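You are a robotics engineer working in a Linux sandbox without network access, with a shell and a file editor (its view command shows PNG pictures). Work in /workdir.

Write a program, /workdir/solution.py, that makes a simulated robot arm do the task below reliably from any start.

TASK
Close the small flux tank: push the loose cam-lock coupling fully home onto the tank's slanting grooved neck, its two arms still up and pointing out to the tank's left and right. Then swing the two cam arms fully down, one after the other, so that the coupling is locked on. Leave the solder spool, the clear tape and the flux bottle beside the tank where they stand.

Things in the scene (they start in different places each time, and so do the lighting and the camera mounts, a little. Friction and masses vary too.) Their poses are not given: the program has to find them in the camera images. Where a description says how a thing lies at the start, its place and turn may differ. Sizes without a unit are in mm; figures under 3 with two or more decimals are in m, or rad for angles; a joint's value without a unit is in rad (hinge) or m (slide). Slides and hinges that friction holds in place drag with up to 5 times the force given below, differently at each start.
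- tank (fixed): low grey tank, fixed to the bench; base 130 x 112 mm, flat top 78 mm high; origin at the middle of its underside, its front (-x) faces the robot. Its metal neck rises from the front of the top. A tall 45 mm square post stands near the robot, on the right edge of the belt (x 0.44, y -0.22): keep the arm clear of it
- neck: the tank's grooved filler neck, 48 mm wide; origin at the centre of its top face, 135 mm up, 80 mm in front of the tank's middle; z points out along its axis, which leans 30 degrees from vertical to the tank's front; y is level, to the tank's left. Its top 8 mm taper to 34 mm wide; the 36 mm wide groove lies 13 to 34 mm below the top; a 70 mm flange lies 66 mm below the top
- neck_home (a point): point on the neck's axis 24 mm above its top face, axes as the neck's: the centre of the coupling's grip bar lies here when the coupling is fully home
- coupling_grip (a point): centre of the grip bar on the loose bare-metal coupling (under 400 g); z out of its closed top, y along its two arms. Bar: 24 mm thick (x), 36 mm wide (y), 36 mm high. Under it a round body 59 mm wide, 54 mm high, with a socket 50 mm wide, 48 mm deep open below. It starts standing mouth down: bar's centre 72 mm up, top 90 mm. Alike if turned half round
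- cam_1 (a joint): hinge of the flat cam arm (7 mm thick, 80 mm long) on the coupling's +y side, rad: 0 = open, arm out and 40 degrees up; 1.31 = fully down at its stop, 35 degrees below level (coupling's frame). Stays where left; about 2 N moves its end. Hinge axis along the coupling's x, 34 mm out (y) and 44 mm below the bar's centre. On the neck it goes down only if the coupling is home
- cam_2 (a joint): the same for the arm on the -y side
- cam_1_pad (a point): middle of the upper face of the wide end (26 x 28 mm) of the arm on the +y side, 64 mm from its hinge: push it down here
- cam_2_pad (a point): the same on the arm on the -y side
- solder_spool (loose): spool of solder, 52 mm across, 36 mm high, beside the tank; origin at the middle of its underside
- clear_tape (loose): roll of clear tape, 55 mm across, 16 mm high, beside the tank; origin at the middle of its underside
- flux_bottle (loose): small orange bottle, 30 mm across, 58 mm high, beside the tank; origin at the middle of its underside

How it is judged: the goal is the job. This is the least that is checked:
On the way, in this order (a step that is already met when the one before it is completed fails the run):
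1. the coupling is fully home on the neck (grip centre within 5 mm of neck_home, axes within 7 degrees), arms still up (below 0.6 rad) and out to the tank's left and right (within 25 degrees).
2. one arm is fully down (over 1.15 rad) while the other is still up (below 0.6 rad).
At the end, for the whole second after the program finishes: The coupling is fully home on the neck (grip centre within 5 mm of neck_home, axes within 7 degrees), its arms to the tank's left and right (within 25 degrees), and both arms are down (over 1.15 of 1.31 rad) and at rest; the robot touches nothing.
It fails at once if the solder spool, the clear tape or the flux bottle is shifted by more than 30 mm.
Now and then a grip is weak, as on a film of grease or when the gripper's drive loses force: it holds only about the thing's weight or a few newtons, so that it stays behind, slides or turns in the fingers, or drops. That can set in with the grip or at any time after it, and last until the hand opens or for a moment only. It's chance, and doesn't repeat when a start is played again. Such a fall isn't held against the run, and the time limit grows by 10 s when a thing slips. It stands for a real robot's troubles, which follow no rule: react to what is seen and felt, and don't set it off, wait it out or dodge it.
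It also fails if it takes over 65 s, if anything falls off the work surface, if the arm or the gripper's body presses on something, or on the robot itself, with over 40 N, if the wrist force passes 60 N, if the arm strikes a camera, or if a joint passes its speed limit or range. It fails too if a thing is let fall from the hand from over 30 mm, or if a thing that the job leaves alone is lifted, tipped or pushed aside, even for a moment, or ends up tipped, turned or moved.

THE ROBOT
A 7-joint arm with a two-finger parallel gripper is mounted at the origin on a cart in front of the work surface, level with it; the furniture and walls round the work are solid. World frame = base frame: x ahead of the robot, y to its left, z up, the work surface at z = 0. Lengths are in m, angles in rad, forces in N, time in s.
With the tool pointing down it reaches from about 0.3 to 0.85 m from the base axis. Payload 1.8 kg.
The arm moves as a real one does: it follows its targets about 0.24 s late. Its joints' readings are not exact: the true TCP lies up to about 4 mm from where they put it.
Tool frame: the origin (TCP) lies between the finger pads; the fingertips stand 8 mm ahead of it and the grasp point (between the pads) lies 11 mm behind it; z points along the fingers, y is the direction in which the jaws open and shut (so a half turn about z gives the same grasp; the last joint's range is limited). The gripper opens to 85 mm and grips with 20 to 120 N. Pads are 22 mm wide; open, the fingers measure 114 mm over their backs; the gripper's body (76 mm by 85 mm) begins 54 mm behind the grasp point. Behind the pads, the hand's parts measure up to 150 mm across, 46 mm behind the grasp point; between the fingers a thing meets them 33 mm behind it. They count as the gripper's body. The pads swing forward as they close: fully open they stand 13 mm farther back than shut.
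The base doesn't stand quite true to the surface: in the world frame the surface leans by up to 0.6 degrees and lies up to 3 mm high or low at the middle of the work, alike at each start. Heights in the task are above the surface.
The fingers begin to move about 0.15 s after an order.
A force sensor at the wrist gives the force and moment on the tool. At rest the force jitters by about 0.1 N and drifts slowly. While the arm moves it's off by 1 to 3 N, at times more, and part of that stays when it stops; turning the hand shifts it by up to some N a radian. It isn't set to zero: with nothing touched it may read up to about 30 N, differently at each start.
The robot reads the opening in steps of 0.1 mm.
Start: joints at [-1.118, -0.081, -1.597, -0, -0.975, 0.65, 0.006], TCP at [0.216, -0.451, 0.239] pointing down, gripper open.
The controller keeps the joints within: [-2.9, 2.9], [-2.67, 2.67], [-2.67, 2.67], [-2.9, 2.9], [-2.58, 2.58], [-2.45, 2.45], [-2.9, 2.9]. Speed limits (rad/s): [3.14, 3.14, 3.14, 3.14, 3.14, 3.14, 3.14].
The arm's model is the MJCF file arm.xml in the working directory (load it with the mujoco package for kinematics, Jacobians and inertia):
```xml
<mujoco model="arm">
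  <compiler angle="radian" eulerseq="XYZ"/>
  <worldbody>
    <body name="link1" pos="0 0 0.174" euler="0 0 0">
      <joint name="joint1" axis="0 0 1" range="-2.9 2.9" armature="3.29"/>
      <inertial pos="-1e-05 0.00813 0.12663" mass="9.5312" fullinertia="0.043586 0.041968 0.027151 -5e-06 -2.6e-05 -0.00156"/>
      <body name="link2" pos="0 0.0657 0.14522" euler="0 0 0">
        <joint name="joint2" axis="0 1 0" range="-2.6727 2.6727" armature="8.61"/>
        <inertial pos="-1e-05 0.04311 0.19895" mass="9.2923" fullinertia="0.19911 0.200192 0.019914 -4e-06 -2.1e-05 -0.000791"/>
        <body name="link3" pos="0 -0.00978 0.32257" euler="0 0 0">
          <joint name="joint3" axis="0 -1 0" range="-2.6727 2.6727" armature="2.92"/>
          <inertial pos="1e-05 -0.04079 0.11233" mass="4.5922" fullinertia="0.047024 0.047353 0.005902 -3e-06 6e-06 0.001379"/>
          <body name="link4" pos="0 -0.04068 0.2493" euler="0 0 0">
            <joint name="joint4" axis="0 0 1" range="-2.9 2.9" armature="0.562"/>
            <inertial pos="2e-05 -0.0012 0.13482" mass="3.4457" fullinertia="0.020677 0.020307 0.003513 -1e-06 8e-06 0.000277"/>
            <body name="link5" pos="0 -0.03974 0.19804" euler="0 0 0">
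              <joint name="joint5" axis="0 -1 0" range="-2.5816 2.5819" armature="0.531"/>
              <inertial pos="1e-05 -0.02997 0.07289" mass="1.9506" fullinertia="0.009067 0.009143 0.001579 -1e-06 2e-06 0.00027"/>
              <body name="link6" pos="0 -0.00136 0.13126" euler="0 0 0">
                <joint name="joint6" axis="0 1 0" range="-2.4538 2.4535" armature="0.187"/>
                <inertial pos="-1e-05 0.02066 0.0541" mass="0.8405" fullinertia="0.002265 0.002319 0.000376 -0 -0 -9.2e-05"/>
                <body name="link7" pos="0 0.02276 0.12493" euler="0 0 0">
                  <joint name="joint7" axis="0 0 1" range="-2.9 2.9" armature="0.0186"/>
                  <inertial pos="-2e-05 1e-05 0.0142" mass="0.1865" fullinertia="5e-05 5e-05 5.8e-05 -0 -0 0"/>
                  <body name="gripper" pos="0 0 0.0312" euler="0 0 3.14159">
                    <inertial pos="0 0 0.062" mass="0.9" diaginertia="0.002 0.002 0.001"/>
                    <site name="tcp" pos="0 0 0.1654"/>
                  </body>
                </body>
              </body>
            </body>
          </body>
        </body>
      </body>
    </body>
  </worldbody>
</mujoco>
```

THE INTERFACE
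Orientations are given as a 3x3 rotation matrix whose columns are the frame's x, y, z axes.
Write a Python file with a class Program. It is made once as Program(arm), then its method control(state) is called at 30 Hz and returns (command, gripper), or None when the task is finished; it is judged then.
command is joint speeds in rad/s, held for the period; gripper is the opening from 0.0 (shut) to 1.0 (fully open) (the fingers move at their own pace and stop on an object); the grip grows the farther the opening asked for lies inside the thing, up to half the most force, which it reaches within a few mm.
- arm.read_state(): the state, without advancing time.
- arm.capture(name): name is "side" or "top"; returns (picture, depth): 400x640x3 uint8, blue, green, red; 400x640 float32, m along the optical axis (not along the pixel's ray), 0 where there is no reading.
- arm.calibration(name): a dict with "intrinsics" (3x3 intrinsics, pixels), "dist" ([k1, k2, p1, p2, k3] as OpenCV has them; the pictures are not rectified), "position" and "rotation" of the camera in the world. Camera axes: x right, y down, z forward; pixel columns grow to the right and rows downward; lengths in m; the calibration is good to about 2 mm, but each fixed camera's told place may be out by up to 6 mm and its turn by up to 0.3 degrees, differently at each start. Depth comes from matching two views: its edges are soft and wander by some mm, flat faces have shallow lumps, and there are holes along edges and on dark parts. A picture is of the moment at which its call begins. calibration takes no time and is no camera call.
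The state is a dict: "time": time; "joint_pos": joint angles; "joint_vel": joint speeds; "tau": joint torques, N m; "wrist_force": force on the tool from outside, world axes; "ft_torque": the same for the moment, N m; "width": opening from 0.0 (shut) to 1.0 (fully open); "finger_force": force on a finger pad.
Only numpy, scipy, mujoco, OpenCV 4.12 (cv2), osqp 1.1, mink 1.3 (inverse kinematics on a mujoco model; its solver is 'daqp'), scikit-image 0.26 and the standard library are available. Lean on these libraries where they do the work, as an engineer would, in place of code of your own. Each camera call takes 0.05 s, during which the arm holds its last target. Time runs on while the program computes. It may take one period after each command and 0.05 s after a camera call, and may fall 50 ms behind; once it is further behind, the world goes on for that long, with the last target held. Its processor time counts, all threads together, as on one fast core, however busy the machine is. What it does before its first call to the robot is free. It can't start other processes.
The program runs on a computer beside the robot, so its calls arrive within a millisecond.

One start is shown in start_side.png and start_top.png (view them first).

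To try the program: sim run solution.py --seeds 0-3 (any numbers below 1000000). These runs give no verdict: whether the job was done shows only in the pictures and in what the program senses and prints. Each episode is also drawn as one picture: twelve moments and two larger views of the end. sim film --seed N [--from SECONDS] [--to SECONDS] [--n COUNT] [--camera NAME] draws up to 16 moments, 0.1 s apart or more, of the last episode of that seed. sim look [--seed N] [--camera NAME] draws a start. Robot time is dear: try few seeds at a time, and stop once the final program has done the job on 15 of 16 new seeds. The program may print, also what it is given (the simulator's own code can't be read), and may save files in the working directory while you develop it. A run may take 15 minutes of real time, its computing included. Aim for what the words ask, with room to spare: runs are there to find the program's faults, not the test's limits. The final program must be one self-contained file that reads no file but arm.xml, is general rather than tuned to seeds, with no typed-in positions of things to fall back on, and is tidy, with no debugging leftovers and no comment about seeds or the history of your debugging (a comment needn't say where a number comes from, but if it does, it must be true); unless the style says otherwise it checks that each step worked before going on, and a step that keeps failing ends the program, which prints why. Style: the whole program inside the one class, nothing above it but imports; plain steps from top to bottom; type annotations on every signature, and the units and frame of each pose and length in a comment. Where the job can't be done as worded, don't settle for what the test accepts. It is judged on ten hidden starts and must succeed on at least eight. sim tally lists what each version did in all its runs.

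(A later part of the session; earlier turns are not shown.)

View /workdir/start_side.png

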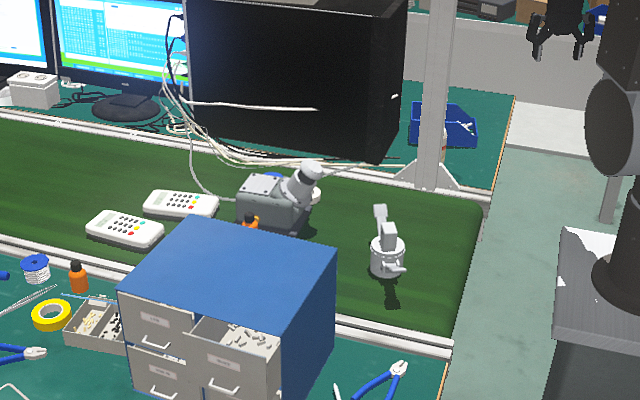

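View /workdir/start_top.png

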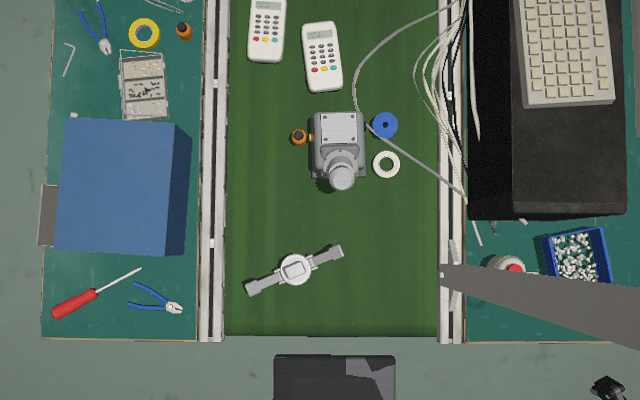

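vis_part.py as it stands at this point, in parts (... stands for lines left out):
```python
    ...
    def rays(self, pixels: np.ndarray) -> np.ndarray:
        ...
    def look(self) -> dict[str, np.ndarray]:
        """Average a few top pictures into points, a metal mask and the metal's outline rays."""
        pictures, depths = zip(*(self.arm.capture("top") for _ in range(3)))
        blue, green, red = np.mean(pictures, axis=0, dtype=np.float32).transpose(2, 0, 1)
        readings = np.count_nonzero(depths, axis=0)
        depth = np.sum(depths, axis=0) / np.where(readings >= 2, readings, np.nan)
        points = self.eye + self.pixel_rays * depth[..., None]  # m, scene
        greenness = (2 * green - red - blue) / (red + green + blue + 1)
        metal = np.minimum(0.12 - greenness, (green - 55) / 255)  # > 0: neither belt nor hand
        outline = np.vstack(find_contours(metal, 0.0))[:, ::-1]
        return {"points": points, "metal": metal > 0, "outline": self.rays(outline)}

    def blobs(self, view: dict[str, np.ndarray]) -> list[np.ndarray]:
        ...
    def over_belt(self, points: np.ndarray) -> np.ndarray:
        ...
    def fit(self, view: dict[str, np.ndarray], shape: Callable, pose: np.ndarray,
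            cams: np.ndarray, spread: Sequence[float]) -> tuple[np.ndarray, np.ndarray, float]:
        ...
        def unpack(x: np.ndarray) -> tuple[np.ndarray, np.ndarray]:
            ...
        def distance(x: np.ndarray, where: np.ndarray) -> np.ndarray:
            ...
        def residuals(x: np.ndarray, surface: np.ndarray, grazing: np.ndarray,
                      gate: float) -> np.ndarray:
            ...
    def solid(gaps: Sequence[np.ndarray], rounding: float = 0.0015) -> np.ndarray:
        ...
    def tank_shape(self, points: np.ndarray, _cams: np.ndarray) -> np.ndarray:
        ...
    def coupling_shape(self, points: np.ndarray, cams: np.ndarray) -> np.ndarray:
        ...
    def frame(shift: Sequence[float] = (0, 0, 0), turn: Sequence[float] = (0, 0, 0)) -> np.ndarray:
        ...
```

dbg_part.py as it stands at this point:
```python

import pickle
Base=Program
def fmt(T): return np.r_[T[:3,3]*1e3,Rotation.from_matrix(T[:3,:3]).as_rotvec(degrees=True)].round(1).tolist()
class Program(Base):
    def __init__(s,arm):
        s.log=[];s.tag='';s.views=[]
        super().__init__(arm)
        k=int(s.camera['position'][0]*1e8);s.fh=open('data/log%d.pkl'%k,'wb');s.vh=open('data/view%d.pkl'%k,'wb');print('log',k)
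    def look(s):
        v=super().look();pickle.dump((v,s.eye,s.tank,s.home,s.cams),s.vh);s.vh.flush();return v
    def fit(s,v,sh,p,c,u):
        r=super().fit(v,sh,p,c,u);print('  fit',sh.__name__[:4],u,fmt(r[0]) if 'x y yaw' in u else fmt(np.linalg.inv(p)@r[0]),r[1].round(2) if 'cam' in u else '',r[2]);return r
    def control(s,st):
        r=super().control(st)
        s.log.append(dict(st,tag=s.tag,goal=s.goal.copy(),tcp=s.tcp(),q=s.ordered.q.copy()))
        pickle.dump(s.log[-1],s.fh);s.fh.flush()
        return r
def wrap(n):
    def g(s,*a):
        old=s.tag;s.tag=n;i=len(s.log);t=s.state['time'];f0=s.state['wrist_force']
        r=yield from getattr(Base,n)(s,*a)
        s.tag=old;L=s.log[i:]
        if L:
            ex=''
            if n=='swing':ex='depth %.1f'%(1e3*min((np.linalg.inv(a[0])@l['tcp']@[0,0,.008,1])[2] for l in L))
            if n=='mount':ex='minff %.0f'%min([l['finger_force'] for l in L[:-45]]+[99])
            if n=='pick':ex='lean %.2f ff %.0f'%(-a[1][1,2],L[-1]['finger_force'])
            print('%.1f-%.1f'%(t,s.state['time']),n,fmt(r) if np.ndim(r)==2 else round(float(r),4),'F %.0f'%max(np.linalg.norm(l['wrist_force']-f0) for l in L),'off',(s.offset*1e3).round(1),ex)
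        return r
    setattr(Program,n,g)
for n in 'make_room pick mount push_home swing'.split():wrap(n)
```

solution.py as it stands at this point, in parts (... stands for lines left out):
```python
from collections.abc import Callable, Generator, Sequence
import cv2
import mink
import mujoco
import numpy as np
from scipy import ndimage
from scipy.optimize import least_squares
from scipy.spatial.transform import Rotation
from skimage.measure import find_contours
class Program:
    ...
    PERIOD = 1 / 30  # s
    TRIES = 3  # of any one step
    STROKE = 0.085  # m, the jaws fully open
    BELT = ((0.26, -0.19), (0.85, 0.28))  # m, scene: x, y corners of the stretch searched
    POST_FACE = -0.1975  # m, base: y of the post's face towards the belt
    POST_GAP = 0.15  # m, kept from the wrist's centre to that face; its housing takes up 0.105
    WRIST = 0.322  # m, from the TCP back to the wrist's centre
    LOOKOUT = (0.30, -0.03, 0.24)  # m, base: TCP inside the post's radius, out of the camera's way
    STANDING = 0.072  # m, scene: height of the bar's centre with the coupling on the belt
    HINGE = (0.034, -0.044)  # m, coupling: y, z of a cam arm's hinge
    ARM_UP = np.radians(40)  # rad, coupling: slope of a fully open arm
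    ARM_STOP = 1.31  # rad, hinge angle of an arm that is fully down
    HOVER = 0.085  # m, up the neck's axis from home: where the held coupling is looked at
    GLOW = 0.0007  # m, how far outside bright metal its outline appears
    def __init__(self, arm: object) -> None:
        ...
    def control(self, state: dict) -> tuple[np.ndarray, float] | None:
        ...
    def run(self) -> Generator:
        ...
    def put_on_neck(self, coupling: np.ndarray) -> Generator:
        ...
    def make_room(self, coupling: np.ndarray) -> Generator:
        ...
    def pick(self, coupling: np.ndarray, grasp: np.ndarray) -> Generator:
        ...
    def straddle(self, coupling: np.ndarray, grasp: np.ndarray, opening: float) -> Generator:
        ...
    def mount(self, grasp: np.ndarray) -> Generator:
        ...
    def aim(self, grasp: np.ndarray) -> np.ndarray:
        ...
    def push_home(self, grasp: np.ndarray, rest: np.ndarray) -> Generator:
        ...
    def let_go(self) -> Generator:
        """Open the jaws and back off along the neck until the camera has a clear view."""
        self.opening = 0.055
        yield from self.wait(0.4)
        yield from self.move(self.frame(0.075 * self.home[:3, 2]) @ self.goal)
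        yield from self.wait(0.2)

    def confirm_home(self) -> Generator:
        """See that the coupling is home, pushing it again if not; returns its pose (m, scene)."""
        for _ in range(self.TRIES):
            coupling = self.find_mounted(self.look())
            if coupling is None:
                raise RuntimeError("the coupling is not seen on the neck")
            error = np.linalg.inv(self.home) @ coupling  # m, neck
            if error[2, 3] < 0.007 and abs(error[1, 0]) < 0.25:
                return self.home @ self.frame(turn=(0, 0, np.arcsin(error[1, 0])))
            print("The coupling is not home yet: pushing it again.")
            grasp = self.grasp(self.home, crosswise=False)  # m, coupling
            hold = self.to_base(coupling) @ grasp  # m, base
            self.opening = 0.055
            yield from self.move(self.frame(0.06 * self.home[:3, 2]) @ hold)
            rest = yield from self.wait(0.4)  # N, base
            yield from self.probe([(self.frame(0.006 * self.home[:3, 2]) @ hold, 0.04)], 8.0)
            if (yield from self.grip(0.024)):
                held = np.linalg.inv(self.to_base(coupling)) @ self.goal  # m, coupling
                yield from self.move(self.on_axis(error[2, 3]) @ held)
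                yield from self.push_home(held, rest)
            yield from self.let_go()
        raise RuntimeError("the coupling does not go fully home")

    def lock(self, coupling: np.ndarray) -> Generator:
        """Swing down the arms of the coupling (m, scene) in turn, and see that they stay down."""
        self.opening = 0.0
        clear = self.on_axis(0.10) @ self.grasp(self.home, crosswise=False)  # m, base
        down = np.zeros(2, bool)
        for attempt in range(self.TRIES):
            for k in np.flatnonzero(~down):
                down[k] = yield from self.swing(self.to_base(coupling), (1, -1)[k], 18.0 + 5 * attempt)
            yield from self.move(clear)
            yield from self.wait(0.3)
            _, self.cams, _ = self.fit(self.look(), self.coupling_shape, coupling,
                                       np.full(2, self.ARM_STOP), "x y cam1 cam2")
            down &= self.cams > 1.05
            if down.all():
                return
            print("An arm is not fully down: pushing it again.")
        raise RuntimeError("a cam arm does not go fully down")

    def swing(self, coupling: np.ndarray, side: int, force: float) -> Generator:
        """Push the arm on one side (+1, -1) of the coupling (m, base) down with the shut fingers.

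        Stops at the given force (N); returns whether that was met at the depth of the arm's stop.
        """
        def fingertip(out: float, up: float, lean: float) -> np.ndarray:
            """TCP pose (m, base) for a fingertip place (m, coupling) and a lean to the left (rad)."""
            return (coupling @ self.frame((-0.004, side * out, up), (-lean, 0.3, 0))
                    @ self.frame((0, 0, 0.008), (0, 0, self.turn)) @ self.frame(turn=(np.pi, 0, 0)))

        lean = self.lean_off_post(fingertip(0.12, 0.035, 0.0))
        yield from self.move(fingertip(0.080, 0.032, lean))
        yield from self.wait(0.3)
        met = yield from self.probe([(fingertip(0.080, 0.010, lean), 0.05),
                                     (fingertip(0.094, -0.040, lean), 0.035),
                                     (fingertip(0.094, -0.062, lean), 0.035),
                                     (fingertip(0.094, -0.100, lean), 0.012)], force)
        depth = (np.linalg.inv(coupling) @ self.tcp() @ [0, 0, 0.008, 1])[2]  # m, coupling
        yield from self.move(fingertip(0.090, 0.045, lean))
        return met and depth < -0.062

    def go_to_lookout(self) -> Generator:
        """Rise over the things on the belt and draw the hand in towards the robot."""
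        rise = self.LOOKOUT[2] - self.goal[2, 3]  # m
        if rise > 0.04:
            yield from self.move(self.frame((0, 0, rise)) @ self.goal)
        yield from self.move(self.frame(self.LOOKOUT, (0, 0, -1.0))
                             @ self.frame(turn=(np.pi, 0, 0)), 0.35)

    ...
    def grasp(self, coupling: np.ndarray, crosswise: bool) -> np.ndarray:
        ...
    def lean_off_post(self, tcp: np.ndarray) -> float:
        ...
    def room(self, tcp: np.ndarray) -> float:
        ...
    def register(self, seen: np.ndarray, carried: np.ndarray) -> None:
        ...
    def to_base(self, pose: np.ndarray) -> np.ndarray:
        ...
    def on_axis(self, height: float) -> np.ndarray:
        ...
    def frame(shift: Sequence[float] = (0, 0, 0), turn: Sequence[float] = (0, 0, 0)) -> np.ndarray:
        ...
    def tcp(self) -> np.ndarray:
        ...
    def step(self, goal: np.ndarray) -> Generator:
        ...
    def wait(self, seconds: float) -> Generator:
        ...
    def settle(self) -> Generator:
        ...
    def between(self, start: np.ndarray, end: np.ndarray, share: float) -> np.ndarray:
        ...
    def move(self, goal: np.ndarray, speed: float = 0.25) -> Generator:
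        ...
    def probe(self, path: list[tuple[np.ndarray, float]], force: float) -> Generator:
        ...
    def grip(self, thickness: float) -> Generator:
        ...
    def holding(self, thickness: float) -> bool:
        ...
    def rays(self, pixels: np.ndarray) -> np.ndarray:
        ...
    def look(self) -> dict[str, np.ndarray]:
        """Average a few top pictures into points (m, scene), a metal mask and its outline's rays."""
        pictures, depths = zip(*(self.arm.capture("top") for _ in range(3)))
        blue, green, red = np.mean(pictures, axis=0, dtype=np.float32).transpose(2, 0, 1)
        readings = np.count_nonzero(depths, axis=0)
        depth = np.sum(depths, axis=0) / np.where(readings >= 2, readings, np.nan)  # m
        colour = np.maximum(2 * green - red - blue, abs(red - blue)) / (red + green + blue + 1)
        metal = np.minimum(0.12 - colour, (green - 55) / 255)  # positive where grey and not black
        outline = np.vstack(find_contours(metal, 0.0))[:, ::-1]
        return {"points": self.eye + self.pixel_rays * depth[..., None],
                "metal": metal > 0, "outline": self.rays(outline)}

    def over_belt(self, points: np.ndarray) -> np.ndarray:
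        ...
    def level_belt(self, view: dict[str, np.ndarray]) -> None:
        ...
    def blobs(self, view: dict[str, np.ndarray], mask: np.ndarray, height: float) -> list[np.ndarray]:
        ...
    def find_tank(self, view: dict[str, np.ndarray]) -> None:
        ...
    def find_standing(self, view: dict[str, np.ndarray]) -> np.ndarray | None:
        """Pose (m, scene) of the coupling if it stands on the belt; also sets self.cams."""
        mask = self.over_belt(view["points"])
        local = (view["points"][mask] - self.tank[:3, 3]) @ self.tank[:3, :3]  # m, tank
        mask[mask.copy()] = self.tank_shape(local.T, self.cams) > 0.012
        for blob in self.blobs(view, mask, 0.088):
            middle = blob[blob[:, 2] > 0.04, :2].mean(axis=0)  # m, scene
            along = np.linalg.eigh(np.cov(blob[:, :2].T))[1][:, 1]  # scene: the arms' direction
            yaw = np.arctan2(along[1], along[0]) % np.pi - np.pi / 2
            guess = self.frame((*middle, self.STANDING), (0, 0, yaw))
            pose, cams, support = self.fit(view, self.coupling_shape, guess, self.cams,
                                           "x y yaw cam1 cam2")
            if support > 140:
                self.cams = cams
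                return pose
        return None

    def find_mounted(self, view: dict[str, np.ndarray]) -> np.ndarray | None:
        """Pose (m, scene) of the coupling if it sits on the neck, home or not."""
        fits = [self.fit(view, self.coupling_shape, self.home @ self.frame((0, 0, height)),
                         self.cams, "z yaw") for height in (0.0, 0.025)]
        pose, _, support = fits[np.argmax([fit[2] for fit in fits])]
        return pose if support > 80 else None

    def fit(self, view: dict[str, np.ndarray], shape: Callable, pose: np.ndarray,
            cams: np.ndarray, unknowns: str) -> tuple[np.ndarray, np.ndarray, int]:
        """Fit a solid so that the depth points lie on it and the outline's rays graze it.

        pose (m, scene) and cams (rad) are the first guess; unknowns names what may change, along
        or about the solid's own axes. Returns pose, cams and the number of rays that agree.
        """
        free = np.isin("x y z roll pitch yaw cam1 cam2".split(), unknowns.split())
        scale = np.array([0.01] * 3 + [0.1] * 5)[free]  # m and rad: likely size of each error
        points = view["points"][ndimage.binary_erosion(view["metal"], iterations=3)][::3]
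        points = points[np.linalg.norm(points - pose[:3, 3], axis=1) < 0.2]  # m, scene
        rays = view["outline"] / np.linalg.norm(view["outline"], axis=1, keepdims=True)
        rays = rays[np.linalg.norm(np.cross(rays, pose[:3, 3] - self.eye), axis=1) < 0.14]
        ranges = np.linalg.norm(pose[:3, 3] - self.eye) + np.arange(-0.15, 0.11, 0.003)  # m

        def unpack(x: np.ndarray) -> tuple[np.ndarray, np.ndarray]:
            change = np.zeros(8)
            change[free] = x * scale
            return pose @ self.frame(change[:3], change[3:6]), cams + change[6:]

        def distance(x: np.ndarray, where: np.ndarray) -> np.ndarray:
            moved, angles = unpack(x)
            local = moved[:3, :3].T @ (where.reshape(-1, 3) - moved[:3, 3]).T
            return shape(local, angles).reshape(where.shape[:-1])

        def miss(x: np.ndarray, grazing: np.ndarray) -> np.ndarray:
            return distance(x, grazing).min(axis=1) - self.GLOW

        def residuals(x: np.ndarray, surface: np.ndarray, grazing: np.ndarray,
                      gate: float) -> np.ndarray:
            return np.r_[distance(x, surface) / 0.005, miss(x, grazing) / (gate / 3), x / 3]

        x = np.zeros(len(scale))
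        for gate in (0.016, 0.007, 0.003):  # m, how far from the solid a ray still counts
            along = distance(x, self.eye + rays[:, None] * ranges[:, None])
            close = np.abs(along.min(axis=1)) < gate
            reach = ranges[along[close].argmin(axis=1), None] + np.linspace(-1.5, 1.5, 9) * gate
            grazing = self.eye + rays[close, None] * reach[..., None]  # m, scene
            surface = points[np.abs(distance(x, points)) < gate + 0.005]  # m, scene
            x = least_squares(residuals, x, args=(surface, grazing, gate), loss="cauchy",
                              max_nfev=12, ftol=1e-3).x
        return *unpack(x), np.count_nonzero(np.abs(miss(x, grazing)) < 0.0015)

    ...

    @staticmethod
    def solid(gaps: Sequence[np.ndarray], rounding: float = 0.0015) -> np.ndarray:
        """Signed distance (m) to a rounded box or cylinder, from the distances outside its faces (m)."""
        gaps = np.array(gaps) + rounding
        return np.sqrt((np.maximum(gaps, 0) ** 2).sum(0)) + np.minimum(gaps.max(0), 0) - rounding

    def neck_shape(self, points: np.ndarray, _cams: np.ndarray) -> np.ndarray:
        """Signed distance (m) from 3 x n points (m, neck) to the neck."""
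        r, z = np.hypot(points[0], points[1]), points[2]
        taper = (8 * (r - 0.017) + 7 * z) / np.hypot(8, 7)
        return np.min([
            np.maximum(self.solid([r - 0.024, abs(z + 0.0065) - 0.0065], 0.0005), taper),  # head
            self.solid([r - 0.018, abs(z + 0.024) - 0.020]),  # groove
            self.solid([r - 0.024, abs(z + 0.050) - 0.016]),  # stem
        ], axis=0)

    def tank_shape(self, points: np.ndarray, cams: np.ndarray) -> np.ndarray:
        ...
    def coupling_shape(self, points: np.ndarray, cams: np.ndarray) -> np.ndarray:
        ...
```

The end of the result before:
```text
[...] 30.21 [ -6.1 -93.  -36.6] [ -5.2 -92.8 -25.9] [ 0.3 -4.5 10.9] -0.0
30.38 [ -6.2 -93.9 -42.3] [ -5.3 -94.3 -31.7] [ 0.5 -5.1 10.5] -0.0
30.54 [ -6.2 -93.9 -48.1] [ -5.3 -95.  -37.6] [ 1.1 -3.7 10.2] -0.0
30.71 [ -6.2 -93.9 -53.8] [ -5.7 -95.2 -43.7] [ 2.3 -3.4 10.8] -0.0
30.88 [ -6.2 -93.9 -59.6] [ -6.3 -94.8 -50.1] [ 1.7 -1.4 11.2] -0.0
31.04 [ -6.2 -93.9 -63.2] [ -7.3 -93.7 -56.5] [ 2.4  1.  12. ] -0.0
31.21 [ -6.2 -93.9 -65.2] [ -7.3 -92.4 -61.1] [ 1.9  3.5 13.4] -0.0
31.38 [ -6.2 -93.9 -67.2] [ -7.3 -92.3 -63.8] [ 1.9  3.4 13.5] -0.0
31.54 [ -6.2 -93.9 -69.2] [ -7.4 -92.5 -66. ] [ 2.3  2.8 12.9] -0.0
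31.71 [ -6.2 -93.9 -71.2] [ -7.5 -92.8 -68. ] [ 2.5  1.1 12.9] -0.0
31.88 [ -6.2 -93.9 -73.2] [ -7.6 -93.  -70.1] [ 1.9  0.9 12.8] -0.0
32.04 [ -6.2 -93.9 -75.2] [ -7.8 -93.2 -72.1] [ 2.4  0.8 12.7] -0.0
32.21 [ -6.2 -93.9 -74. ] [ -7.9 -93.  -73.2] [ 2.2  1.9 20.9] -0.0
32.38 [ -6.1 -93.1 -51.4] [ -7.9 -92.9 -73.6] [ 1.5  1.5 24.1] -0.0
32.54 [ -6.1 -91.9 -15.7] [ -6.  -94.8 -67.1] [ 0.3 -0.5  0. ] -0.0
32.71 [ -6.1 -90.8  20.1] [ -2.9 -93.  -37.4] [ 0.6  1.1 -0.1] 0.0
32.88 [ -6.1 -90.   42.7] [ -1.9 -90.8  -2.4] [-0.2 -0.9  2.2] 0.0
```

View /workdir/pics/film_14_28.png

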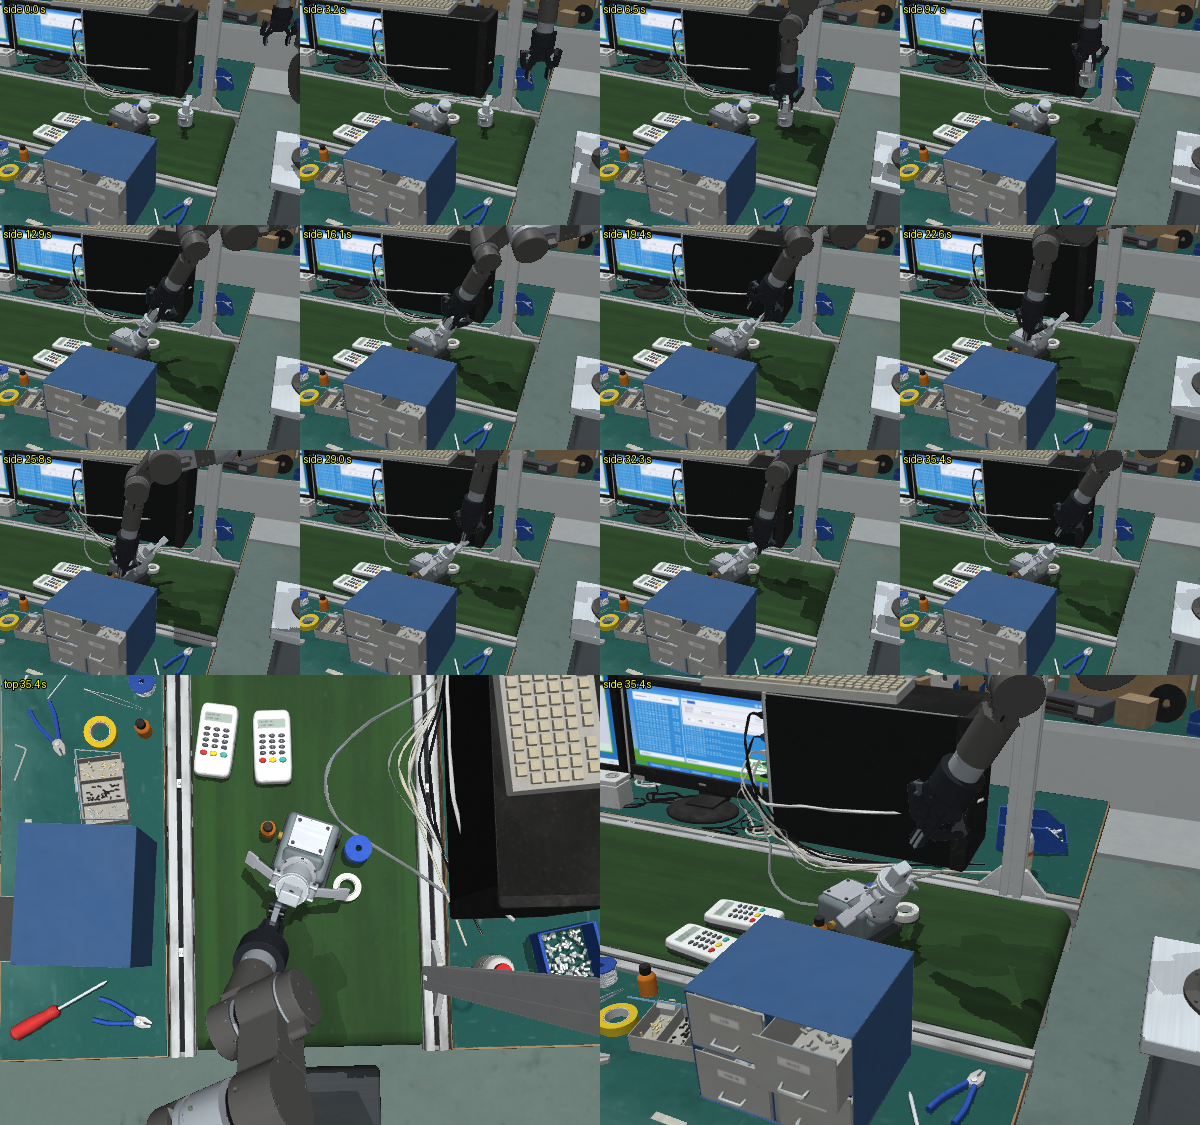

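```bash
cd /workdir; cat > p6.py <<'E'
from solution import *
import pickle
np.set_printoptions(suppress=True,linewidth=200)
def rd(f):
    L=[];fh=open(f,'rb')
    while fh.peek(1):L.append(pickle.load(fh))
    return L
L,S,cam,eye=pickle.load(open('data/first.pkl','rb'));d=pickle.load(open('data/s3.pkl','rb'))
class A:
    i=0
    def capture(s,n):s.i+=1;return s.d[n][s.i%len(s.d[n])]
    def read_state(s):return d['state']
    def calibration(s,n):return cam
a=A();P=Program(a);F=P.frame
f=lambda T:np.r_[T[:3,3]*1e3,Rotation.from_matrix(T[:3,:3]).as_rotvec(degrees=True)].round(1)
for k in(48851430,48801717):
    v,P.eye,_,H,c=rd(f'data/view{k}.pkl')[-1]
    for u in('x y','x y yaw','x y roll','x y roll yaw','x y yaw cam1 cam2','z yaw cam1 cam2','x y z roll yaw'):
        T,c,n=P.fit(v,P.coupling_shape,H,np.full(2,1.31),u);print(u,f(np.linalg.inv(H)@T),c.round(2),n)
P.eye=eye;o=[]
for s in S[1:]:
    b,g,r=np.mean([x[0] for x in s['top']],0).transpose(2,0,1)
    gr=(2*g-r-b)/(r+g+b+1);R=P.rays(np.vstack(find_contours(gr,.2))[:,::-1]);T=s['tcp']
    e=(eye-T[:3,3])@T[:3,:3];R=R@T[:3,:3];Q=e-R*(e[1]/R[:,1:2])
    for z in np.arange(-.05,-.27,-.015):
        q=Q[(abs(Q[:,2]-z)<.002)&(abs(Q[:,0])<.055),0]*1e3;l,r_=np.median(q[q<0]),np.median(q[q>0]);print('%.3f r%.1f c%.1f'%(z,(r_-l)/2,(r_+l)/2),end=' | ')
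    print()
E
python p6.py 2>/dev/null
```

```text
x y [-0.7 -0.8 -0.  -0.  -0.  -0. ] [1.31 1.31] 108
x y yaw [-1.4 -0.8  0.  -0.  -0.  -3.4] [1.31 1.31] 227
x y roll [-1.2  2.4  0.  -4.6 -0.  -0. ] [1.31 1.31] 188
x y roll yaw [-1.3  0.6  0.  -1.3 -0.  -2.8] [1.31 1.31] 237
x y yaw cam1 cam2 [-1.1 -0.2  0.  -0.  -0.  -2.9] [1.34 1.26] 238
z yaw cam1 cam2 [ 0.   0.   1.2 -0.  -0.  -2.6] [1.34 1.23] 237
x y z roll yaw [-1.4  0.7 -0.4 -1.4 -0.  -2.8] [1.31 1.31] 235
x y [-1.6 -0.5 -0.  -0.   0.   0. ] [1.31 1.31] 89
x y yaw [-1.6 -0.4 -0.  -0.   0.  -5.2] [1.31 1.31] 227
x y roll [-1.1  2.3 -0.  -4.9  0.   0. ] [1.31 1.31] 139
x y roll yaw [-1.5  0.3 -0.  -1.1  0.  -4.4] [1.31 1.31] 239
x y yaw cam1 cam2 [-2.1  0.  -0.  -0.  -0.  -5.2] [1.35 1.33] 224
z yaw cam1 cam2 [ 0.   0.   0.8 -0.   0.  -4. ] [1.35 1.23] 229
x y z roll yaw [-2.8 -0.  -2.4 -0.6  0.  -4.7] [1.31 1.31] 237
-0.050 r20.5 c5.3 | -0.065 r21.2 c5.5 | -0.080 r29.6 c6.1 | -0.095 r34.7 c4.9 | -0.110 r37.1 c4.0 | -0.125 r38.0 c3.1 | -0.140 r38.4 c3.0 | -0.155 r38.2 c3.4 | -0.170 r37.5 c2.6 | -0.185 r34.9 c1.2 | -0.200 r31.1 c1.2 | -0.215 r29.6 c2.8 | -0.230 r29.7 c2.9 | -0.245 r39.1 c12.4 | -0.260 rnan cnan | 
-0.050 r20.6 c5.6 | -0.065 r20.9 c4.8 | -0.080 r28.9 c6.0 | -0.095 r34.3 c4.5 | -0.110 r37.0 c3.7 | -0.125 r38.0 c2.9 | -0.140 r38.3 c2.8 | -0.155 r38.2 c3.2 | -0.170 r37.6 c2.6 | -0.185 r35.1 c1.3 | -0.200 r31.0 c1.4 | -0.215 r29.5 c2.8 | -0.230 r29.6 c2.8 | -0.245 r29.8 c2.9 | -0.260 rnan cnan | 
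-0.050 r18.3 c4.0 | -0.065 r20.9 c4.4 | -0.080 r27.4 c5.9 | -0.095 r33.9 c4.6 | -0.110 r36.9 c3.5 | -0.125 r37.9 c2.6 | -0.140 r37.8 c2.7 | -0.155 r38.1 c2.8 | -0.170 r37.6 c2.0 | -0.185 r34.9 c1.0 | -0.200 r30.9 c1.6 | -0.215 r29.5 c2.6 | -0.230 r29.6 c2.4 | -0.245 r29.4 c2.6 | -0.260 r29.8 c2.9 |
```

```bash
cd /workdir; python - <<'E'
s=open('solution.py').read()
for a,b in [
('''"x y cam1 cam2")
            down &= self.cams > 1.05''','''"x y yaw cam1 cam2")
            down &= self.cams > 1.1'''),
('''            coupling = self.find_mounted(self.look())
''','''            yield from self.go_over_neck()
            view = self.look()
            self.sight_hand(view)
            coupling = self.find_mounted(view)
'''),
('''        clear = self.on_axis(0.10) @ self.grasp(self.home, crosswise=False)  # m, base
''',''),
('''            yield from self.move(clear)
            yield from self.wait(0.3)
''','''            yield from self.go_over_neck()
'''),
('''back off along the neck until the camera has a clear view."""''','''back off along the neck's axis."""'''),
('''        yield from self.move(self.frame(0.075 * self.home[:3, 2]) @ self.goal)
        yield from self.wait(0.2)
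''','''        yield from self.move(self.frame(0.075 * self.home[:3, 2]) @ self.goal)
'''),
('''    def go_to_lookout(self)''','''    def go_over_neck(self) -> Generator:
        """Stand off on the neck's axis, where the camera sees both the coupling and the hand."""
        yield from self.move(self.on_axis(self.HOVER) @ self.grasp(self.home, crosswise=False))
        yield from self.wait(0.4)

    def go_to_lookout(self)'''),
('''        """Average a few top pictures into points (m, scene), a metal mask and its outline's rays."""
''','''        """Average a few top pictures into a view.

        It holds a point (m, scene) for each pixel, a mask of the bare metal, and rays (scene)
        along the metal's outline and along the edge of all that hides the green belt.
        """
'''),
('''        colour = np.maximum(2 * green - red - blue, abs(red - blue)) / (red + green + blue + 1)
''','''        greenness = (2 * green - red - blue) / (red + green + blue + 1)
        colour = np.maximum(greenness, abs(red - blue) / (red + green + blue + 1))
'''),
('''        outline = np.vstack(find_contours(metal, 0.0))[:, ::-1]
        return {"points": self.eye + self.pixel_rays * depth[..., None],
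                "metal": metal > 0, "outline": self.rays(outline)}
''','''        return {"points": self.eye + self.pixel_rays * depth[..., None], "metal": metal > 0,
                "outline": self.rays(np.vstack(find_contours(metal, 0.0))[:, ::-1]),
                "belt_edge": self.rays(np.vstack(find_contours(greenness, 0.2))[:, ::-1])}
'''),
('''    def fit(self,''','''    def sight_hand(self, view: dict[str, np.ndarray]) -> None:
        """Correct the offset along the coupling's arms, where the jaws do not centre the bar."""
        expected = self.frame(-self.offset) @ self.tcp()  # m, scene
        seen, _, support = self.fit({**view, "outline": view["belt_edge"]}, self.wrist_shape,
                                    expected, self.cams, "x y")
        if support > 40:
            sideways = expected[:3, 0] * (1, 1, 0)
            self.offset += sideways * (sideways @ (expected - seen)[:3, 3])

    def fit(self,'''),
('''    def neck_shape(self''','''    def wrist_shape(self, points: np.ndarray, _cams: np.ndarray) -> np.ndarray:
        """Signed distance (m) from 3 x n points (m, tool) to the round parts behind the gripper."""
        r, z = np.hypot(points[0], points[1]), points[2]
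        return np.minimum(self.solid([r - 0.0375, abs(z + 0.142) - 0.017]),  # collar
                          self.solid([r - 0.029, abs(z + 0.200) - 0.050]))  # last link

    def neck_shape(self'''),
]:
    assert a in s,a;s=s.replace(a,b)
open('solution.py','w').write(s)
E
sed -i "s/if 'x y yaw' in u else/if 'x y yaw' in u and c[0]<1 else/" dbg_part.py
cat solution.py dbg_part.py > exp.py; sim run exp.py --seeds 44 | tee o.txt; grep -q Done o.txt && sim run exp.py --seeds 20-25
```

```text
seed 44: ran (35.91 s, 0.74 s of it while the program computed)
  peaks (forces smoothed over 0.04 s; joint_speed as a share of its limit): {'wrist_N': 22.64, 'joint_speed': 0.36}
  printed:
    log 51925463
      fit tank x y yaw [722.6, 6.8, 0.0, 0.0, 0.0, 10.4]  191
      fit neck x y [-1.4, 0.0, 0.0, 0.0, -0.0, 0.0]  53
      fit coup x y yaw cam1 cam2 [547.9, 95.2, 72.0, 0.0, 0.0, -10.1] [0.06 0.18] 282
    2.9-9.7 pick 1.0 F 8 off [0.  0.  0.1] lean 0.00 ff 59
      fit coup x y z roll [3.2, -2.2, -3.6, 1.4, 0.0, -0.0]  266
      fit coup x y z roll [3.2, -2.2, 16.3, 1.6, 0.0, -0.0]  267
      fit coup x y z [3.1, -1.9, -3.6, 0.0, 0.0, -0.0]  232
    12.7-17.9 push_home 0.0026 F 18 off [-4.7  1.1  0.1] 
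    9.7-18.9 mount 1.0 F 18 off [-3.8 -0.2  0.1] minff 59
      fit wris x y [-1.0, 1.1, 0.0, 0.0, -0.0, -0.0]  115
      fit coup z yaw [0.0, 0.0, 0.9, 0.0, -0.0, 2.9]  155
      fit coup z yaw [0.0, 0.0, -21.3, 0.0, -0.0, 1.3]  184
    19.7-26.4 swing 1.0 F 23 off [-3.6 -1.2  0.1] depth -80.9
    26.4-33.2 swing 1.0 F 22 off [-3.6 -1.2  0.1] depth -81.3
      fit coup x y yaw cam1 cam2 [-1.7, -0.6, 0.0, 0.0, -0.0, -0.5] [1.34 1.28] 214
    Done: the coupling is home and both arms are down.
seed 44 drawn, picture: /workdir/pics/film_15_44.png
1 run
seed 20: ran (42.35 s, 0.88 s of it while the program computed)
  peaks (forces smoothed over 0.04 s; joint_speed as a share of its limit): {'wrist_N': 24.13, 'joint_speed': 0.39}
  printed:
    log 52348347
      fit tank x y yaw [660.3, 85.2, 0.0, 0.0, 0.0, -3.9]  216
      fit neck x y [-1.6, 0.2, 0.0, 0.0, -0.0, -0.0]  63
      fit coup x y yaw cam1 cam2 [485.6, 34.6, 72.0, 0.0, 0.0, 19.2] [0.07 0.08] 337
    2.9-8.8 make_room [465.6, 34.6, 72.0, 0.0, 0.0, 19.2] F 28 off [0. 0. 0.] 
    8.8-15.8 pick 1.0 F 15 off [0.  0.  0.3] lean 0.00 ff 60
      fit coup x y z roll [-2.3, -6.7, 0.4, 0.9, 0.0, 0.0]  283
      fit coup x y z roll [-3.2, -6.8, 18.7, 1.1, 0.0, 0.0]  282
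      fit coup x y z [-2.2, -6.5, 0.3, -0.0, 0.0, 0.0]  277
    18.9-24.2 push_home 0.001 F 22 off [2.5 6.4 0.3] 
    15.8-25.2 mount 1.0 F 22 off [4.  6.6 0.3] minff 59
      fit wris x y [-1.7, 0.3, 0.0, 0.0, -0.0, -0.0]  122
      fit coup z yaw [0.0, 0.0, 1.2, 0.0, -0.0, 0.9]  216
      fit coup z yaw [0.0, 0.0, -23.7, 0.0, -0.0, 0.9]  222
    26.0-33.0 swing 1.0 F 23 off [3.9 4.9 0.3] depth -83.5
    33.0-39.8 swing 1.0 F 25 off [3.9 4.9 0.3] depth -81.8
      fit coup x y yaw cam1 cam2 [-2.4, -0.4, 0.0, -0.0, -0.0, 1.2] [1.33 1.34] 215
    Done: the coupling is home and both arms are down.
seed 21: ran (36.24 s, 0.91 s of it while the program computed)
  peaks (forces smoothed over 0.04 s; joint_speed as a share of its limit): {'wrist_N': 22.92, 'joint_speed': 0.5}
  printed:
    log 51602352
      fit tank x y yaw [713.1, 97.0, 0.0, 0.0, 0.0, -16.8]  264
      fit neck x y [-2.0, -0.1, 0.0, 0.0, -0.0, 0.0]  57
      fit coup x y yaw cam1 cam2 [479.1, 165.3, 72.0, 0.0, 0.0, -31.1] [0.12 0.11] 298
    2.9-9.8 pick 1.0 F 14 off [ 0.   0.  -0.2] lean 0.00 ff 60
      fit coup x y z roll [-0.0, -2.5, -1.9, 0.4, 0.0, -0.0]  280
      fit coup x y z roll [-0.6, -2.5, 16.8, 0.4, 0.0, -0.0]  283
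      fit coup x y z [-0.3, -2.4, -2.4, -0.0, 0.0, -0.0]  278
    12.9-18.3 push_home 0.0017 F 23 off [-0.3  2.6 -0.2] 
    9.8-19.3 mount 1.0 F 24 off [ 0.3  2.6 -0.2] minff 60
      fit wris x y [-8.8, -0.9, 0.0, 0.0, -0.0, 0.0]  71
      fit coup z yaw [0.0, 0.0, 3.4, 0.0, -0.0, -0.8]  188
      fit coup z yaw [0.0, 0.0, -21.7, 0.0, -0.0, -0.7]  187
    20.0-27.0 swing 1.0 F 22 off [-2.3 -5.9 -0.2] depth -83.3
    27.0-33.6 swing 1.0 F 23 off [-2.3 -5.9 -0.2] depth -78.9
      fit coup x y yaw cam1 cam2 [-2.3, 0.0, 0.0, -0.0, 0.0, -1.5] [1.34 1.32] 215
    Done: the coupling is home and both arms are down.
seed 22: ran (36.12 s, 0.62 s of it while the program computed)
  peaks (forces smoothed over 0.04 s; joint_speed as a share of its limit): {'wrist_N': 23.08, 'joint_speed': 0.36}
  printed:
    log 51941539
      fit tank x y yaw [698.8, 46.4, 0.0, 0.0, 0.0, 0.7]  191
      fit neck x y [-1.4, 0.1, 0.0, -0.0, -0.0, -0.0]  55
      fit coup x y yaw cam1 cam2 [523.6, 182.1, 72.0, 0.0, 0.0, 22.8] [0.13 0.02] 257
    2.8-9.8 pick 1.0 F 11 off [ 0.   0.  -0.3] lean 0.00 ff 60
      fit coup x y z roll [-4.9, -2.3, -3.3, 1.2, -0.0, 0.0]  281
      fit coup x y z roll [-5.3, -2.3, 16.1, 1.2, -0.0, -0.0]  280
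      fit coup x y z [-5.1, -2.3, -3.4, -0.0, -0.0, 0.0]  247
    13.0-18.1 push_home 0.0025 F 19 off [ 2.7  2.3 -0.3] 
    9.8-19.1 mount 1.0 F 19 off [ 1.7  1.7 -0.3] minff 60
      fit wris x y [-1.2, 3.7, 0.0, 0.0, -0.0, -0.0]  107
      fit coup z yaw [-0.0, 0.0, 4.1, -0.0, -0.0, 0.9]  212
      fit coup z yaw [-0.0, 0.0, -20.7, -0.0, -0.0, 0.9]  216
    19.8-26.8 swing 1.0 F 24 off [ 1.7  0.5 -0.3] depth -83.1
    26.8-33.5 swing 1.0 F 23 off [ 1.7  0.5 -0.3] depth -81.1
      fit coup x y yaw cam1 cam2 [-2.0, 0.1, 0.0, -0.0, -0.0, 1.7] [1.34 1.28] 210
    Done: the coupling is home and both arms are down.
seed 23: ran (41.47 s, 0.67 s of it while the program computed)
  peaks (forces smoothed over 0.04 s; joint_speed as a share of its limit): {'wrist_N': 26.61, 'joint_speed': 0.39}
  printed:
    log 50034381
      fit tank x y yaw [640.5, -1.2, 0.0, 0.0, 0.0, -16.5]  229
      fit neck x y [-1.8, 0.1, -0.0, 0.0, 0.0, 0.0]  59
      fit coup x y yaw cam1 cam2 [529.7, 86.2, 72.0, 0.0, 0.0, -17.4] [-0.03  0.16] 312
    2.9-8.6 make_room [459.7, 86.2, 72.0, 0.0, 0.0, -17.4] F 24 off [0. 0. 0.] 
    8.6-15.6 pick 1.0 F 16 off [0.  0.  0.1] lean 0.00 ff 60
      fit coup x y z roll [-2.1, -0.3, -4.5, -0.7, 0.0, 0.0]  275
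      fit coup x y z roll [-2.1, -0.2, 15.4, -0.8, 0.0, 0.0]  273
      fit coup x y z [-2.1, -0.4, -4.4, -0.0, 0.0, 0.0]  263
    18.5-23.8 push_home 0.0017 F 29 off [-0.3  0.5  0.1] 
    15.6-24.8 mount 1.0 F 29 off [1.  0.5 0.1] minff 60
      fit wris x y [0.7, 2.1, 0.0, 0.0, 0.0, 0.0]  106
      fit coup z yaw [0.0, 0.0, 1.8, 0.0, 0.0, -0.9]  199
      fit coup z yaw [0.0, 0.0, -22.9, 0.0, -0.0, -0.9]  199
    25.5-32.4 swing 1.0 F 23 off [1.2 1.2 0.1] depth -82.7
    32.4-38.9 swing 1.0 F 25 off [1.2 1.2 0.1] depth -79.7
      fit coup x y yaw cam1 cam2 [-2.3, 0.0, 0.0, -0.0, -0.0, -2.8] [1.35 1.31] 221
    Done: the coupling is home and both arms are down.
seed 24: ran (36.23 s, 0.77 s of it while the program computed)
  peaks (forces smoothed over 0.04 s; joint_speed as a share of its limit): {'wrist_N': 22.24, 'joint_speed': 0.39}
  printed:
    log 51559313
      fit tank x y yaw [677.3, -8.1, 0.0, 0.0, 0.0, -3.6]  198
      fit neck x y [-0.9, -0.1, -0.0, 0.0, -0.0, 0.0]  60
      fit coup x y yaw cam1 cam2 [496.2, -6.7, 72.0, 0.0, 0.0, -32.6] [0.1  0.06] 338
    2.9-9.7 pick 1.0 F 15 off [0.  0.  0.5] lean 0.00 ff 62
      fit coup x y z roll [-7.1, 3.1, -0.9, 0.7, -0.0, 0.0]  297
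      fit coup x y z roll [-7.2, 3.1, 18.8, 0.7, -0.0, 0.0]  298
      fit coup x y z [-7.2, 3.2, -1.1, 0.0, -0.0, 0.0]  313
    12.9-18.2 push_home 0.001 F 17 off [ 5.4 -3.6  0.5] 
    9.7-19.2 mount 1.0 F 16 off [ 7.1 -3.7  0.5] minff 42
      fit wris x y [-4.6, 2.9, -0.0, 0.0, 0.0, 0.0]  92
      fit coup z yaw [0.0, -0.0, 2.0, -0.0, -0.0, -0.5]  226
      fit coup z yaw [0.0, 0.0, -22.8, -0.0, -0.0, -0.5]  227
    20.0-27.1 swing 1.0 F 23 off [ 6.8 -8.3  0.5] depth -85.6
    27.1-33.6 swing 1.0 F 22 off [ 6.8 -8.3  0.5] depth -78.3
      fit coup x y yaw cam1 cam2 [-2.1, -0.7, -0.0, -0.0, 0.0, -0.2] [1.34 1.29] 217
    Done: the coupling is home and both arms are down.
seed 25: ran (35.9 s, 0.8 s of it while the program computed)
  peaks (forces smoothed over 0.04 s; joint_speed as a share of its limit): {'wrist_N': 24.1, 'joint_speed': 0.36}
  printed:
    log 49887786
      fit tank x y yaw [700.1, 60.6, 0.0, 0.0, 0.0, -8.1]  229
      fit neck x y [-3.0, 1.4, -0.0, 0.0, -0.0, 0.0]  51
      fit coup x y yaw cam1 cam2 [457.1, 64.2, 72.0, 0.0, 0.0, 4.5] [ 0.06 -0.01] 292
    2.9-9.4 pick 1.0 F 15 off [0.  0.  0.2] lean 0.00 ff 61
      fit coup x y z roll [-5.4, -1.1, -0.5, 1.0, 0.0, 0.0]  293
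      fit coup x y z roll [-5.8, -1.2, 18.7, 1.0, 0.0, -0.0]  295
      fit coup x y z [-5.5, -1.0, -0.9, -0.0, 0.0, -0.0]  291
    12.4-17.8 push_home 0.0015 F 18 off [4.4 0.4 0.2] 
    9.4-18.8 mount 1.0 F 17 off [6.  0.2 0.2] minff 61
      fit wris x y [0.4, -0.5, 0.0, -0.0, 0.0, -0.0]  111
      fit coup z yaw [0.0, 0.0, 1.3, 0.0, -0.0, 0.2]  211
      fit coup z yaw [0.0, 0.0, -23.5, 0.0, 0.0, 0.2]  214
    19.6-26.6 swing 1.0 F 24 off [6.  0.6 0.2] depth -83.9
    26.6-33.3 swing 1.0 F 26 off [6.  0.6 0.2] depth -79.4
      fit coup x y yaw cam1 cam2 [-1.8, 0.0, 0.0, 0.0, 0.0, 2.1] [1.33 1.3 ] 188
    Done: the coupling is home and both arms are down.
seed 20 drawn, picture: /workdir/pics/film_21_20.png
seed 21 drawn, picture: /workdir/pics/film_21_21.png
seed 22 drawn, picture: /workdir/pics/film_21_22.png
seed 23 drawn, picture: /workdir/pics/film_21_23.png
seed 24 drawn, picture: /workdir/pics/film_21_24.png
seed 25 drawn, picture: /workdir/pics/film_21_25.png
6 run
```

```bash
cd /workdir; sed -i 's/error\[2, 3\] < 0.007/error[2, 3] < 0.008/; s/fingertip(0.094, -0.062, lean)/fingertip(0.094, -0.066, lean)/; s/depth < -0.062/depth < -0.068/' solution.py
cat > inj.py <<'E'

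Dbg=Program
class Program(Dbg):
    t0=None;once=False
    def control(s,st):
        r=super().control(st)
        if r is None:return r
        z=s.tcp()[2,3];held=st['finger_force']>30
        trig={'A':s.tag=='pick' and held and z>.066,'B':s.tag=='pick' and held and z>.17,'C':s.tag=='mount' and held and np.linalg.norm((s.tcp()-s.on_axis(.075))[:3,3])<.004,
              'E':s.tag=='mount' and held and s.tcp()[2,2]>-.97}.get(MODE,False)
        if trig and s.t0 is None:s.t0=st['time'];print('INJECT',s.t0)
        if s.t0 and st['time']<s.t0+.7:return r[0],.0255/.085
        return r
    def aim(s,g):
        g=super().aim(g)
        if MODE=='D' and not s.once:s.offset+=(.007,.009,0)
        return g
    def find_mounted(s,v):
        p=super().find_mounted(v)
        if MODE=='D' and not s.once:s.once=True;return p@s.frame((0,0,.009))
        return p
E
r(){ (cat solution.py dbg_part.py inj.py; echo "MODE='$1'") > exp.py; sim run exp.py --seeds $2 | grep -v 'fit tank\|fit neck'; }; r A 0; r B 2; r C 5; r D 12; r E 18
```

```text
seed 0: ran (46.0 s, 0.88 s of it while the program computed)
  peaks (forces smoothed over 0.04 s; joint_speed as a share of its limit): {'wrist_N': 23.32, 'joint_speed': 0.51}
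  printed:
    log 51709846
      fit coup x y yaw cam1 cam2 [511.3, 152.2, 72.0, 0.0, 0.0, 7.8] [0.05 0.  ] 271
    INJECT 9.0583
    2.9-9.9 pick 1.0 F 16 off [ 0.   0.  -0.2] lean 0.00 ff 0
    9.9-11.4 mount 0.0 F 3 off [ 0.   0.  -0.2] minff 99
    The coupling is not in the hand: looking for it.
      fit coup x y yaw cam1 cam2 [529.7, 159.1, 72.0, 0.0, 0.0, 12.0] [0.09 0.02] 282
    13.0-20.2 pick 1.0 F 11 off [ 0.   0.  -0.2] lean 0.00 ff 60
      fit coup x y z roll [1.1, 0.4, -2.6, 1.0, 0.0, 0.0]  269
      fit coup x y z roll [1.2, 0.4, 17.6, 1.0, 0.0, 0.0]  268
      fit coup x y z [1.3, 0.5, -2.2, 0.0, 0.0, 0.0]  267
    23.3-28.6 push_home 0.0017 F 25 off [-2.3  0.3 -0.2] 
    20.2-29.6 mount 1.0 F 24 off [-1.2  0.2 -0.2] minff 60
      fit wris x y [-2.5, 1.0, 0.0, 0.0, -0.0, -0.0]  96
      fit coup z yaw [-0.0, 0.0, 3.1, -0.0, 0.0, 0.7]  221
      fit coup z yaw [-0.0, 0.0, -21.5, -0.0, 0.0, 0.6]  228
    30.4-37.0 swing 1.0 F 23 off [-2.  -2.1 -0.2] depth -82.2
    37.0-43.4 swing 1.0 F 24 off [-2.  -2.1 -0.2] depth -80.8
      fit coup x y yaw cam1 cam2 [-1.8, -0.2, -0.0, -0.0, -0.0, -3.8] [1.33 1.3 ] 237
    Done: the coupling is home and both arms are down.
seed 0 drawn, picture: /workdir/pics/film_22_0.png
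1 run
seed 2: ran (14.07 s, 0.31 s of it while the program computed)
  peaks (forces smoothed over 0.04 s; joint_speed as a share of its limit): {'wrist_N': 10.82, 'joint_speed': 0.57}
  printed:
    log 50311141
      fit coup x y yaw cam1 cam2 [433.4, 161.1, 72.0, 0.0, 0.0, -0.3] [0.09 0.08] 273
    INJECT 9.25
    2.9-9.5 pick 1.0 F 14 off [ 0.   0.  -0.2] lean 0.00 ff 0
    9.5-10.9 mount 0.0 F 2 off [ 0.   0.  -0.2] minff 99
    The coupling is not in the hand: looking for it.
      fit coup z yaw [0.0, 0.0, -38.8, 0.0, -0.0, 1.6]  58
      fit coup z yaw [0.0, 0.0, -59.4, 0.0, -0.0, -3.7]  48
    Stopped: the coupling fell and no longer stands mouth down
seed 2 drawn, picture: /workdir/pics/film_23_2.png
1 run
seed 5: ran (36.22 s, 0.72 s of it while the program computed)
  peaks (forces smoothed over 0.04 s; joint_speed as a share of its limit): {'wrist_N': 23.13, 'joint_speed': 0.38}
  printed:
    log 49345197
      fit coup x y yaw cam1 cam2 [493.1, -18.3, 72.0, 0.0, 0.0, -35.5] [0.09 0.02] 331
    2.9-9.8 pick 1.0 F 15 off [0.  0.  0.6] lean 0.00 ff 61
    INJECT 11.05
      fit coup x y z roll [-4.8, -0.7, -10.2, 0.6, -0.0, -0.0]  222
      fit coup x y z roll [-5.0, -0.7, 9.4, 0.8, -0.0, -0.0]  223
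    The coupling has moved in the fingers: allowing for it.
    12.7-18.8 push_home -0.0025 F 21 off [ 5.8 -0.3  0.6] 
    9.8-19.8 mount 1.0 F 22 off [3.2 0.9 0.6] minff 0
      fit wris x y [-2.7, -1.1, -0.0, -0.0, 0.0, -0.0]  111
      fit coup z yaw [0.0, -0.0, 1.7, -0.0, -0.0, 0.2]  225
      fit coup z yaw [0.0, -0.0, -23.0, -0.0, -0.0, 0.1]  232
    20.5-27.2 swing 1.0 F 22 off [ 2.7 -1.8  0.6] depth -82.2
    27.2-33.6 swing 1.0 F 22 off [ 2.7 -1.8  0.6] depth -81.5
      fit coup x y yaw cam1 cam2 [-2.0, -0.1, 0.0, -0.0, 0.0, -2.0] [1.34 1.27] 223
    Done: the coupling is home and both arms are down.
seed 5 drawn, picture: /workdir/pics/film_24_5.png
1 run
seed 12: ran (47.44 s, 0.72 s of it while the program computed)
  peaks (forces smoothed over 0.04 s; joint_speed as a share of its limit): {'wrist_N': 33.06, 'joint_speed': 0.41}
  printed:
    log 49803754
      fit coup x y yaw cam1 cam2 [433.4, 33.9, 72.0, 0.0, 0.0, 1.1] [0.09 0.12] 299
    2.8-9.2 pick 1.0 F 15 off [0.  0.  0.4] lean 0.00 ff 60
      fit coup x y z roll [-3.7, -1.6, -4.7, 0.4, 0.0, -0.0]  270
      fit coup x y z roll [-4.0, -1.6, 14.7, 0.4, 0.0, -0.0]  272
    The coupling has moved in the fingers: allowing for it.
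    12.1-21.7 push_home -0.0027 F 30 off [11.9  9.4  0.4] 
    9.2-22.7 mount 1.0 F 29 off [2.3 0.4 0.4] minff 60
      fit wris x y [-5.6, 2.5, -0.0, -0.0, 0.0, 0.0]  92
      fit coup z yaw [0.0, -0.0, 0.9, -0.0, 0.0, -0.1]  245
      fit coup z yaw [0.0, -0.0, -24.1, -0.0, 0.0, -0.2]  245
    The coupling is not home yet: pushing it again.
    26.9-30.3 push_home 0.0115 F 24 off [ 0.9 -5.   0.4] 
      fit wris x y [-0.1, 2.9, 0.0, 0.0, 0.0, 0.0]  96
      fit coup z yaw [0.0, -0.0, 1.3, 0.0, 0.0, 1.5]  214
      fit coup z yaw [0.0, 0.0, -23.5, -0.0, -0.0, 1.5]  211
    32.1-38.5 swing 1.0 F 23 off [ 0.9 -5.1  0.4] depth -80.0
    38.5-44.9 swing 1.0 F 22 off [ 0.9 -5.1  0.4] depth -81.0
      fit coup x y yaw cam1 cam2 [-2.1, -0.1, 0.0, -0.0, -0.0, -2.0] [1.34 1.31] 211
    Done: the coupling is home and both arms are down.
seed 12 drawn, picture: /workdir/pics/film_25_12.png
1 run
seed 18: ran (16.01 s, 0.49 s of it while the program computed)
  peaks (forces smoothed over 0.04 s; joint_speed as a share of its limit): {'wrist_N': 9.36, 'joint_speed': 0.52}
  printed:
    log 48796819
      fit coup x y yaw cam1 cam2 [436.0, 102.1, 72.0, 0.0, 0.0, 9.5] [0.04 0.09] 302
    2.8-9.3 pick 1.0 F 13 off [0.  0.  0.1] lean 0.00 ff 60
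    INJECT 10.0333
      fit coup x y z roll [11.2, -3.9, -0.3, -12.2, -0.0, 0.0]  52
      fit coup x y z roll [-3.1, 1.1, -21.2, -3.3, -0.0, -0.0]  53
    The held coupling is poorly seen: going by touch.
    9.3-12.3 mount 0.0 F 4 off [0.  0.  0.1] minff 0
    The coupling is not in the hand: looking for it.
      fit coup z yaw [0.0, 0.0, -35.7, -0.0, 0.0, 0.5]  66
      fit coup z yaw [0.0, 0.0, -12.0, -0.0, -0.0, 4.1]  26
    Stopped: the coupling fell and no longer stands mouth down
seed 18 drawn, picture: /workdir/pics/film_26_18.png
1 run
```

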